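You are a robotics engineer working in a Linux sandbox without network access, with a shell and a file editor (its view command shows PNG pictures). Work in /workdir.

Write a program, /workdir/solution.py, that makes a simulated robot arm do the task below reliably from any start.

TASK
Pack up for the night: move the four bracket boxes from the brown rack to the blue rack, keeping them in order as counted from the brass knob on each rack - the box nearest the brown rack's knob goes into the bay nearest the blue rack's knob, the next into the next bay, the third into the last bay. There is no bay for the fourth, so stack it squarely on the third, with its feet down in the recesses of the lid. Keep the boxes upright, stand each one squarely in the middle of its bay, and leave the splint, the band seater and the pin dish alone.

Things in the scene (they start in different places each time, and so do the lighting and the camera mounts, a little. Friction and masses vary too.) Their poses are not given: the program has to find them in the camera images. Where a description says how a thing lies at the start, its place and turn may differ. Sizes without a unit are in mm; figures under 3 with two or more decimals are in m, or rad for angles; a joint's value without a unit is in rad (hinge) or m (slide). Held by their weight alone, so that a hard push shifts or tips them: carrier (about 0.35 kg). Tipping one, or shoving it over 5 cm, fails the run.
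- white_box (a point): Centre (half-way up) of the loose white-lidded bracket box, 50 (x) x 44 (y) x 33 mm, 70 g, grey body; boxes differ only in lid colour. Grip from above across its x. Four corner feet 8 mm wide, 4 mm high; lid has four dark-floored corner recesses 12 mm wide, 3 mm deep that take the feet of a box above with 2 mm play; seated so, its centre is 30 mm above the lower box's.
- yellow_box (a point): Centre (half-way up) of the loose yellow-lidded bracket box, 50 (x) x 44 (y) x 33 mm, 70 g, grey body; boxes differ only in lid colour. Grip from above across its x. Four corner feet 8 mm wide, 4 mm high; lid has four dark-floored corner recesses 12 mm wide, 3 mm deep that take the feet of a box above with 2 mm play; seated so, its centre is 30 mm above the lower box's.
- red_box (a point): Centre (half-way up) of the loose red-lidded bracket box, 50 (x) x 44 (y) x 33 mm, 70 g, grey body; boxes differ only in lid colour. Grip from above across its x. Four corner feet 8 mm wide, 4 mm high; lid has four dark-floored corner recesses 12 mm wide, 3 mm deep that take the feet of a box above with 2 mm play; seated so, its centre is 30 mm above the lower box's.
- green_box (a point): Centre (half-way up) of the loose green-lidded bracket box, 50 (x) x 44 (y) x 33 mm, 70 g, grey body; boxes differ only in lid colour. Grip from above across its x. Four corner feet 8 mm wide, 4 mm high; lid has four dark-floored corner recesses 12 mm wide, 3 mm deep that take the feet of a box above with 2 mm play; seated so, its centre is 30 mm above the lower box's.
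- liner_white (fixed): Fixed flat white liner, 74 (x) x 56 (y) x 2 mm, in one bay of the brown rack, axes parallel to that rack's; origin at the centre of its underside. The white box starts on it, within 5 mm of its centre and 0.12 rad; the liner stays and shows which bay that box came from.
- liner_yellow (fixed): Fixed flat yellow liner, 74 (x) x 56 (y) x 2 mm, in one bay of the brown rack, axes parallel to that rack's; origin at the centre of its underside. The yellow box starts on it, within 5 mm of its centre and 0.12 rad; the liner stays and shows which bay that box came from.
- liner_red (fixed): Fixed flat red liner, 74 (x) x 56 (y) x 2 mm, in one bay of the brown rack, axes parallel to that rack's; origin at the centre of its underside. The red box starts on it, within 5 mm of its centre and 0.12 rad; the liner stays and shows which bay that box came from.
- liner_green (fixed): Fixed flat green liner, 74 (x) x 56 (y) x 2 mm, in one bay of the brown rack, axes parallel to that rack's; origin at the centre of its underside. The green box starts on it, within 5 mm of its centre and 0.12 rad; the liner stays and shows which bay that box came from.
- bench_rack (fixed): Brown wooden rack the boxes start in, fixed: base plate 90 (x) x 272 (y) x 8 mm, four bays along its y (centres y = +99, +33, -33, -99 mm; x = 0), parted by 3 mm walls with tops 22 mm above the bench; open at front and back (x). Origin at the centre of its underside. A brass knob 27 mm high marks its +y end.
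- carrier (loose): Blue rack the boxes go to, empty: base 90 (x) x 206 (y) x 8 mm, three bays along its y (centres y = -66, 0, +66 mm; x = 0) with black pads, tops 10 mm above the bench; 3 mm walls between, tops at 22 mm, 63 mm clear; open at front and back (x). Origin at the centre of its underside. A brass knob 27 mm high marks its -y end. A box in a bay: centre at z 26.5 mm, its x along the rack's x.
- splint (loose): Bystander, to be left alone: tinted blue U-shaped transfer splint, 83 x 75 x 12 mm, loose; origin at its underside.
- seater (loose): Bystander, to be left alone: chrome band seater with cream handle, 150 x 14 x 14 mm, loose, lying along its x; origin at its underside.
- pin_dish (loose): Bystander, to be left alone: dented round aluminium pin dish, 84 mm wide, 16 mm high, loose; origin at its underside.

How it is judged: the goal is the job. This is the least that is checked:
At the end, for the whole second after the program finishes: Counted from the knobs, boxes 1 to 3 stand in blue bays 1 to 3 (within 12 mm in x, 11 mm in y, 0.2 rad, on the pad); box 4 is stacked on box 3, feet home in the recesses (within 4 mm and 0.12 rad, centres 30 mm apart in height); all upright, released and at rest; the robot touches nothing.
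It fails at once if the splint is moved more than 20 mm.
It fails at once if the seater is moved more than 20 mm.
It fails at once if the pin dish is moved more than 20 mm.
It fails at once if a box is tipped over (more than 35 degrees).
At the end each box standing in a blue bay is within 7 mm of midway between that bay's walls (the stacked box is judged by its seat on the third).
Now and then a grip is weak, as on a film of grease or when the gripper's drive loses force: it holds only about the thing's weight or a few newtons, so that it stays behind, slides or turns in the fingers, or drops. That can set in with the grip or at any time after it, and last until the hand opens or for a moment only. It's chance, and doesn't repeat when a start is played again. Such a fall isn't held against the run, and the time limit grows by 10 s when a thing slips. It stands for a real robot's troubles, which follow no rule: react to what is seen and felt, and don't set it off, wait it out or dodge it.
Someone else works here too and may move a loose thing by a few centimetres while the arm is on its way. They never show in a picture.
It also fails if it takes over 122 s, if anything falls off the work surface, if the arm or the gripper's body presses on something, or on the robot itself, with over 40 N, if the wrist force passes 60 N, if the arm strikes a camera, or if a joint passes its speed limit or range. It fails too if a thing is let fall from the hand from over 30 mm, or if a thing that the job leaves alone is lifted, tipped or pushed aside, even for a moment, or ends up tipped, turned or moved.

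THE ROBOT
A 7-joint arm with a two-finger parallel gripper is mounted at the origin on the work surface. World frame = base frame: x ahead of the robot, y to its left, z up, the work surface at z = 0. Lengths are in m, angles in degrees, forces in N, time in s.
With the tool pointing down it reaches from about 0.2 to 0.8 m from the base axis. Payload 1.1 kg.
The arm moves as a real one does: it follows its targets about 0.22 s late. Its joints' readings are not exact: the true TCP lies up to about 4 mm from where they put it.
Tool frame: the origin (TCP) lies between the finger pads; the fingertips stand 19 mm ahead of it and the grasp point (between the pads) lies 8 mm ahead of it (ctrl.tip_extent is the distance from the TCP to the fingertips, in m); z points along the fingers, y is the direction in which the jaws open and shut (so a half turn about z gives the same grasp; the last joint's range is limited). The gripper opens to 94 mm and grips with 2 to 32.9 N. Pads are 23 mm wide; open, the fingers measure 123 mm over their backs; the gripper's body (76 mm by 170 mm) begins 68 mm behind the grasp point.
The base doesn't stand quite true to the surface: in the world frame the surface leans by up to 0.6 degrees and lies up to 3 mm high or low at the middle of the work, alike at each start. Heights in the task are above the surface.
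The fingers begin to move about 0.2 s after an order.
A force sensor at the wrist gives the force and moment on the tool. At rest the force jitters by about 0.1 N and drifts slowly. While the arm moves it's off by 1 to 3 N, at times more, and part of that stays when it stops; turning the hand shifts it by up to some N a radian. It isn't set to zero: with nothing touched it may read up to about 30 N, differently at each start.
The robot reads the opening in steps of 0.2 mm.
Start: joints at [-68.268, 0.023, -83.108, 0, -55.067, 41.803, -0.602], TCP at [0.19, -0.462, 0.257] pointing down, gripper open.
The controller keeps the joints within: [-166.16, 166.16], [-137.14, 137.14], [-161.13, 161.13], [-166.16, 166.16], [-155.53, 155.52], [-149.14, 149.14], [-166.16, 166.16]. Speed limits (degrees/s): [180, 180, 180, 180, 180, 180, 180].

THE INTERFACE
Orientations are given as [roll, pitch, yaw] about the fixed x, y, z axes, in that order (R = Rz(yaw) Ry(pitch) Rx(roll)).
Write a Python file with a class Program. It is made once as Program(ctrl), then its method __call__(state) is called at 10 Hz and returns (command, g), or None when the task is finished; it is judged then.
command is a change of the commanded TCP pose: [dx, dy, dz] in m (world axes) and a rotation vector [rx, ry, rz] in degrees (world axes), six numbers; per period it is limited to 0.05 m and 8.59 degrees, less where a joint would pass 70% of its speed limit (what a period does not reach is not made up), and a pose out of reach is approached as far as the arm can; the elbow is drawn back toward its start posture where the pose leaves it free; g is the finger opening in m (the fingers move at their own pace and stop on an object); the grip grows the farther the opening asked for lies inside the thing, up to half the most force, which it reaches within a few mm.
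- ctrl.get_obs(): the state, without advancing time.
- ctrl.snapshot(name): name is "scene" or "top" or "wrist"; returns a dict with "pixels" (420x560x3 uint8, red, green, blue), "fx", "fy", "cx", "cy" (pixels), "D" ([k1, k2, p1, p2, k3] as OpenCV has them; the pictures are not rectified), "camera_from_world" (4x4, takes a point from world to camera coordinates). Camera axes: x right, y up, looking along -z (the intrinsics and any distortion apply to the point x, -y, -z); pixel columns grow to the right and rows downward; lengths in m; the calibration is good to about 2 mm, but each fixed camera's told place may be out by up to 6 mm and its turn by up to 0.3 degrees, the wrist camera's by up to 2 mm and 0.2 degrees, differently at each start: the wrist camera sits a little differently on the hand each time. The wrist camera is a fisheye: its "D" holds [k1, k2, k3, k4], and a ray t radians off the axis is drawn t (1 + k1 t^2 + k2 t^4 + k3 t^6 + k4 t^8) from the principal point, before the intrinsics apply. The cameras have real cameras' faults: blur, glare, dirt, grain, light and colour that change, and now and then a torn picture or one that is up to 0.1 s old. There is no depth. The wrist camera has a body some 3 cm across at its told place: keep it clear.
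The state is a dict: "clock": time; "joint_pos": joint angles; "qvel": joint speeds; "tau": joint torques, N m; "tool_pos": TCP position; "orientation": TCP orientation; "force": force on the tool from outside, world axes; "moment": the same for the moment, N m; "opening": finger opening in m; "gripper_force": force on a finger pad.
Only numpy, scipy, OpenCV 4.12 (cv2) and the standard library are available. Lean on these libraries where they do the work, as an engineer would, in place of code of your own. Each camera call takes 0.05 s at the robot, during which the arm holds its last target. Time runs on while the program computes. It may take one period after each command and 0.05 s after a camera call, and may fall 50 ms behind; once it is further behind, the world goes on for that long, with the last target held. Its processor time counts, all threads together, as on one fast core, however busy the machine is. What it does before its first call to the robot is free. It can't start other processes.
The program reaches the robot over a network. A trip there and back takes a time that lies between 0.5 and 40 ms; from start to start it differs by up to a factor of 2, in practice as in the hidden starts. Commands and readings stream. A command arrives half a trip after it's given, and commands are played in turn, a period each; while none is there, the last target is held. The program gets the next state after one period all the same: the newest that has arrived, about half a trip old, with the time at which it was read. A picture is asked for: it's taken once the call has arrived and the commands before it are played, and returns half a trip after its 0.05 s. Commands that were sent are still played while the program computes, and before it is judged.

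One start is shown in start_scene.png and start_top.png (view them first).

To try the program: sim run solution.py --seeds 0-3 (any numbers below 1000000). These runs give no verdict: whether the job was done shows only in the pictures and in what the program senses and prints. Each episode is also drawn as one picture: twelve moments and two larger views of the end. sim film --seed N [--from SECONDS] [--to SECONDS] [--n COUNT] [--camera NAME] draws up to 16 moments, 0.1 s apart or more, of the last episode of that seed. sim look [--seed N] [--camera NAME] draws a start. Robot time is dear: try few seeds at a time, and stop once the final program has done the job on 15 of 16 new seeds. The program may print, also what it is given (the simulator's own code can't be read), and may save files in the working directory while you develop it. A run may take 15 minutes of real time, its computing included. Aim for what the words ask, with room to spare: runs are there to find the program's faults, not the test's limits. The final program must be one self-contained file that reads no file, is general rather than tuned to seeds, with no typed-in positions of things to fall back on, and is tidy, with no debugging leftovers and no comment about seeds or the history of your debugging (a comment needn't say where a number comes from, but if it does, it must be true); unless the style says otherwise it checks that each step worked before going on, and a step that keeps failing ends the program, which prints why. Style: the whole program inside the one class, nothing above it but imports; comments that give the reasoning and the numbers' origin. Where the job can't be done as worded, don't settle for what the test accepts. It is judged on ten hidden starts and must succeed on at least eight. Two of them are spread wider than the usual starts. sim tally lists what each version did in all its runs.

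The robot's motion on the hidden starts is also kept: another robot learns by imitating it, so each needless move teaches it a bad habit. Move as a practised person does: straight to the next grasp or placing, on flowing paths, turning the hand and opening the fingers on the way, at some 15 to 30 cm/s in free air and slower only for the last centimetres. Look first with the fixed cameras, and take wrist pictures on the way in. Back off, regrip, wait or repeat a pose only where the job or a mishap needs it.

View /workdir/start_scene.png

View /workdir/start_top.png

```bash
cd /workdir; ls -la; sim --help; sim run --help; sim look --help; sim film --help; nproc; python3 -c "import cv2, scipy, numpy; print(cv2.__version__, scipy.__version__, numpy.__version__)"
```

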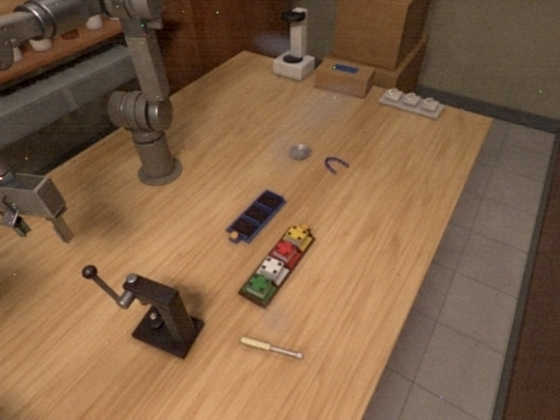

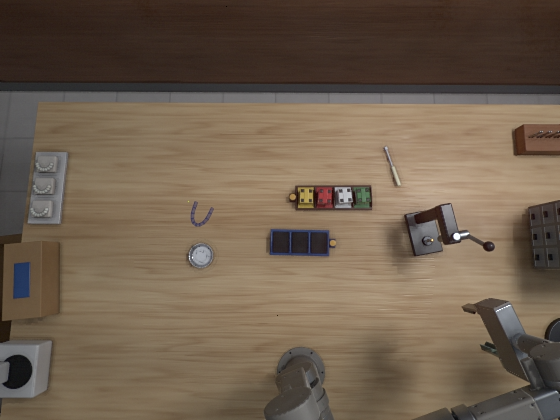

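```text
total 560
drwxr-xr-x  3 agent agent   4096 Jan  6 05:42 .
drwxr-xr-x 23 root  root    4096 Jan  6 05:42 ..
drwxr-xr-x  2 agent agent   4096 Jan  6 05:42 pics
-rw-r--r--  1 agent agent 302546 Jan  1  1970 start_scene.png
-rw-r--r--  1 agent agent 255158 Jan  1  1970 start_top.png
usage: sim [-h] {run,look,film,tally} ...

positional arguments:
  {run,look,film,tally}

options:
  -h, --help            show this help message and exit
usage: sim run [-h] [--seeds SEEDS] [--film] program

positional arguments:
  program

options:
  -h, --help     show this help message and exit
  --seeds SEEDS
  --film
usage: sim look [-h] [--seed SEED] [--camera CAMERA]

options:
  -h, --help       show this help message and exit
  --seed SEED
  --camera CAMERA
usage: sim film [-h] [--seed SEED] [--from START] [--to STOP] [--n N]
                [--camera CAMERA]

options:
  -h, --help       show this help message and exit
  --seed SEED
  --from START
  --to STOP
  --n N
  --camera CAMERA
4
4.12.0 1.16.1 2.3.5
```

```bash
cd /workdir; ls -la . pics; sim tally; for s in 1 2 3 4 5 6; do sim look --seed $s --camera top; done; sim look --seed 1 --camera wrist; ls pics
```

```text
.:
total 560
drwxr-xr-x  3 agent agent   4096 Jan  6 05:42 .
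drwxr-xr-x 23 root  root    4096 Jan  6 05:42 ..
drwxr-xr-x  2 agent agent   4096 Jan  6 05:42 pics
-rw-r--r--  1 agent agent 302546 Jan  1  1970 start_scene.png
-rw-r--r--  1 agent agent 255158 Jan  1  1970 start_top.png

pics:
total 8
drwxr-xr-x 2 agent agent 4096 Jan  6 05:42 .
drwxr-xr-x 3 agent agent 4096 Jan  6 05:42 ..
no runs yet
picture: /workdir/pics/look_1.png
picture: /workdir/pics/look_2.png
picture: /workdir/pics/look_3.png
picture: /workdir/pics/look_4.png
picture: /workdir/pics/look_5.png
picture: /workdir/pics/look_6.png
picture: /workdir/pics/look_7.png
look_1.png
look_2.png
look_3.png
look_4.png
look_5.png
look_6.png
look_7.png
```

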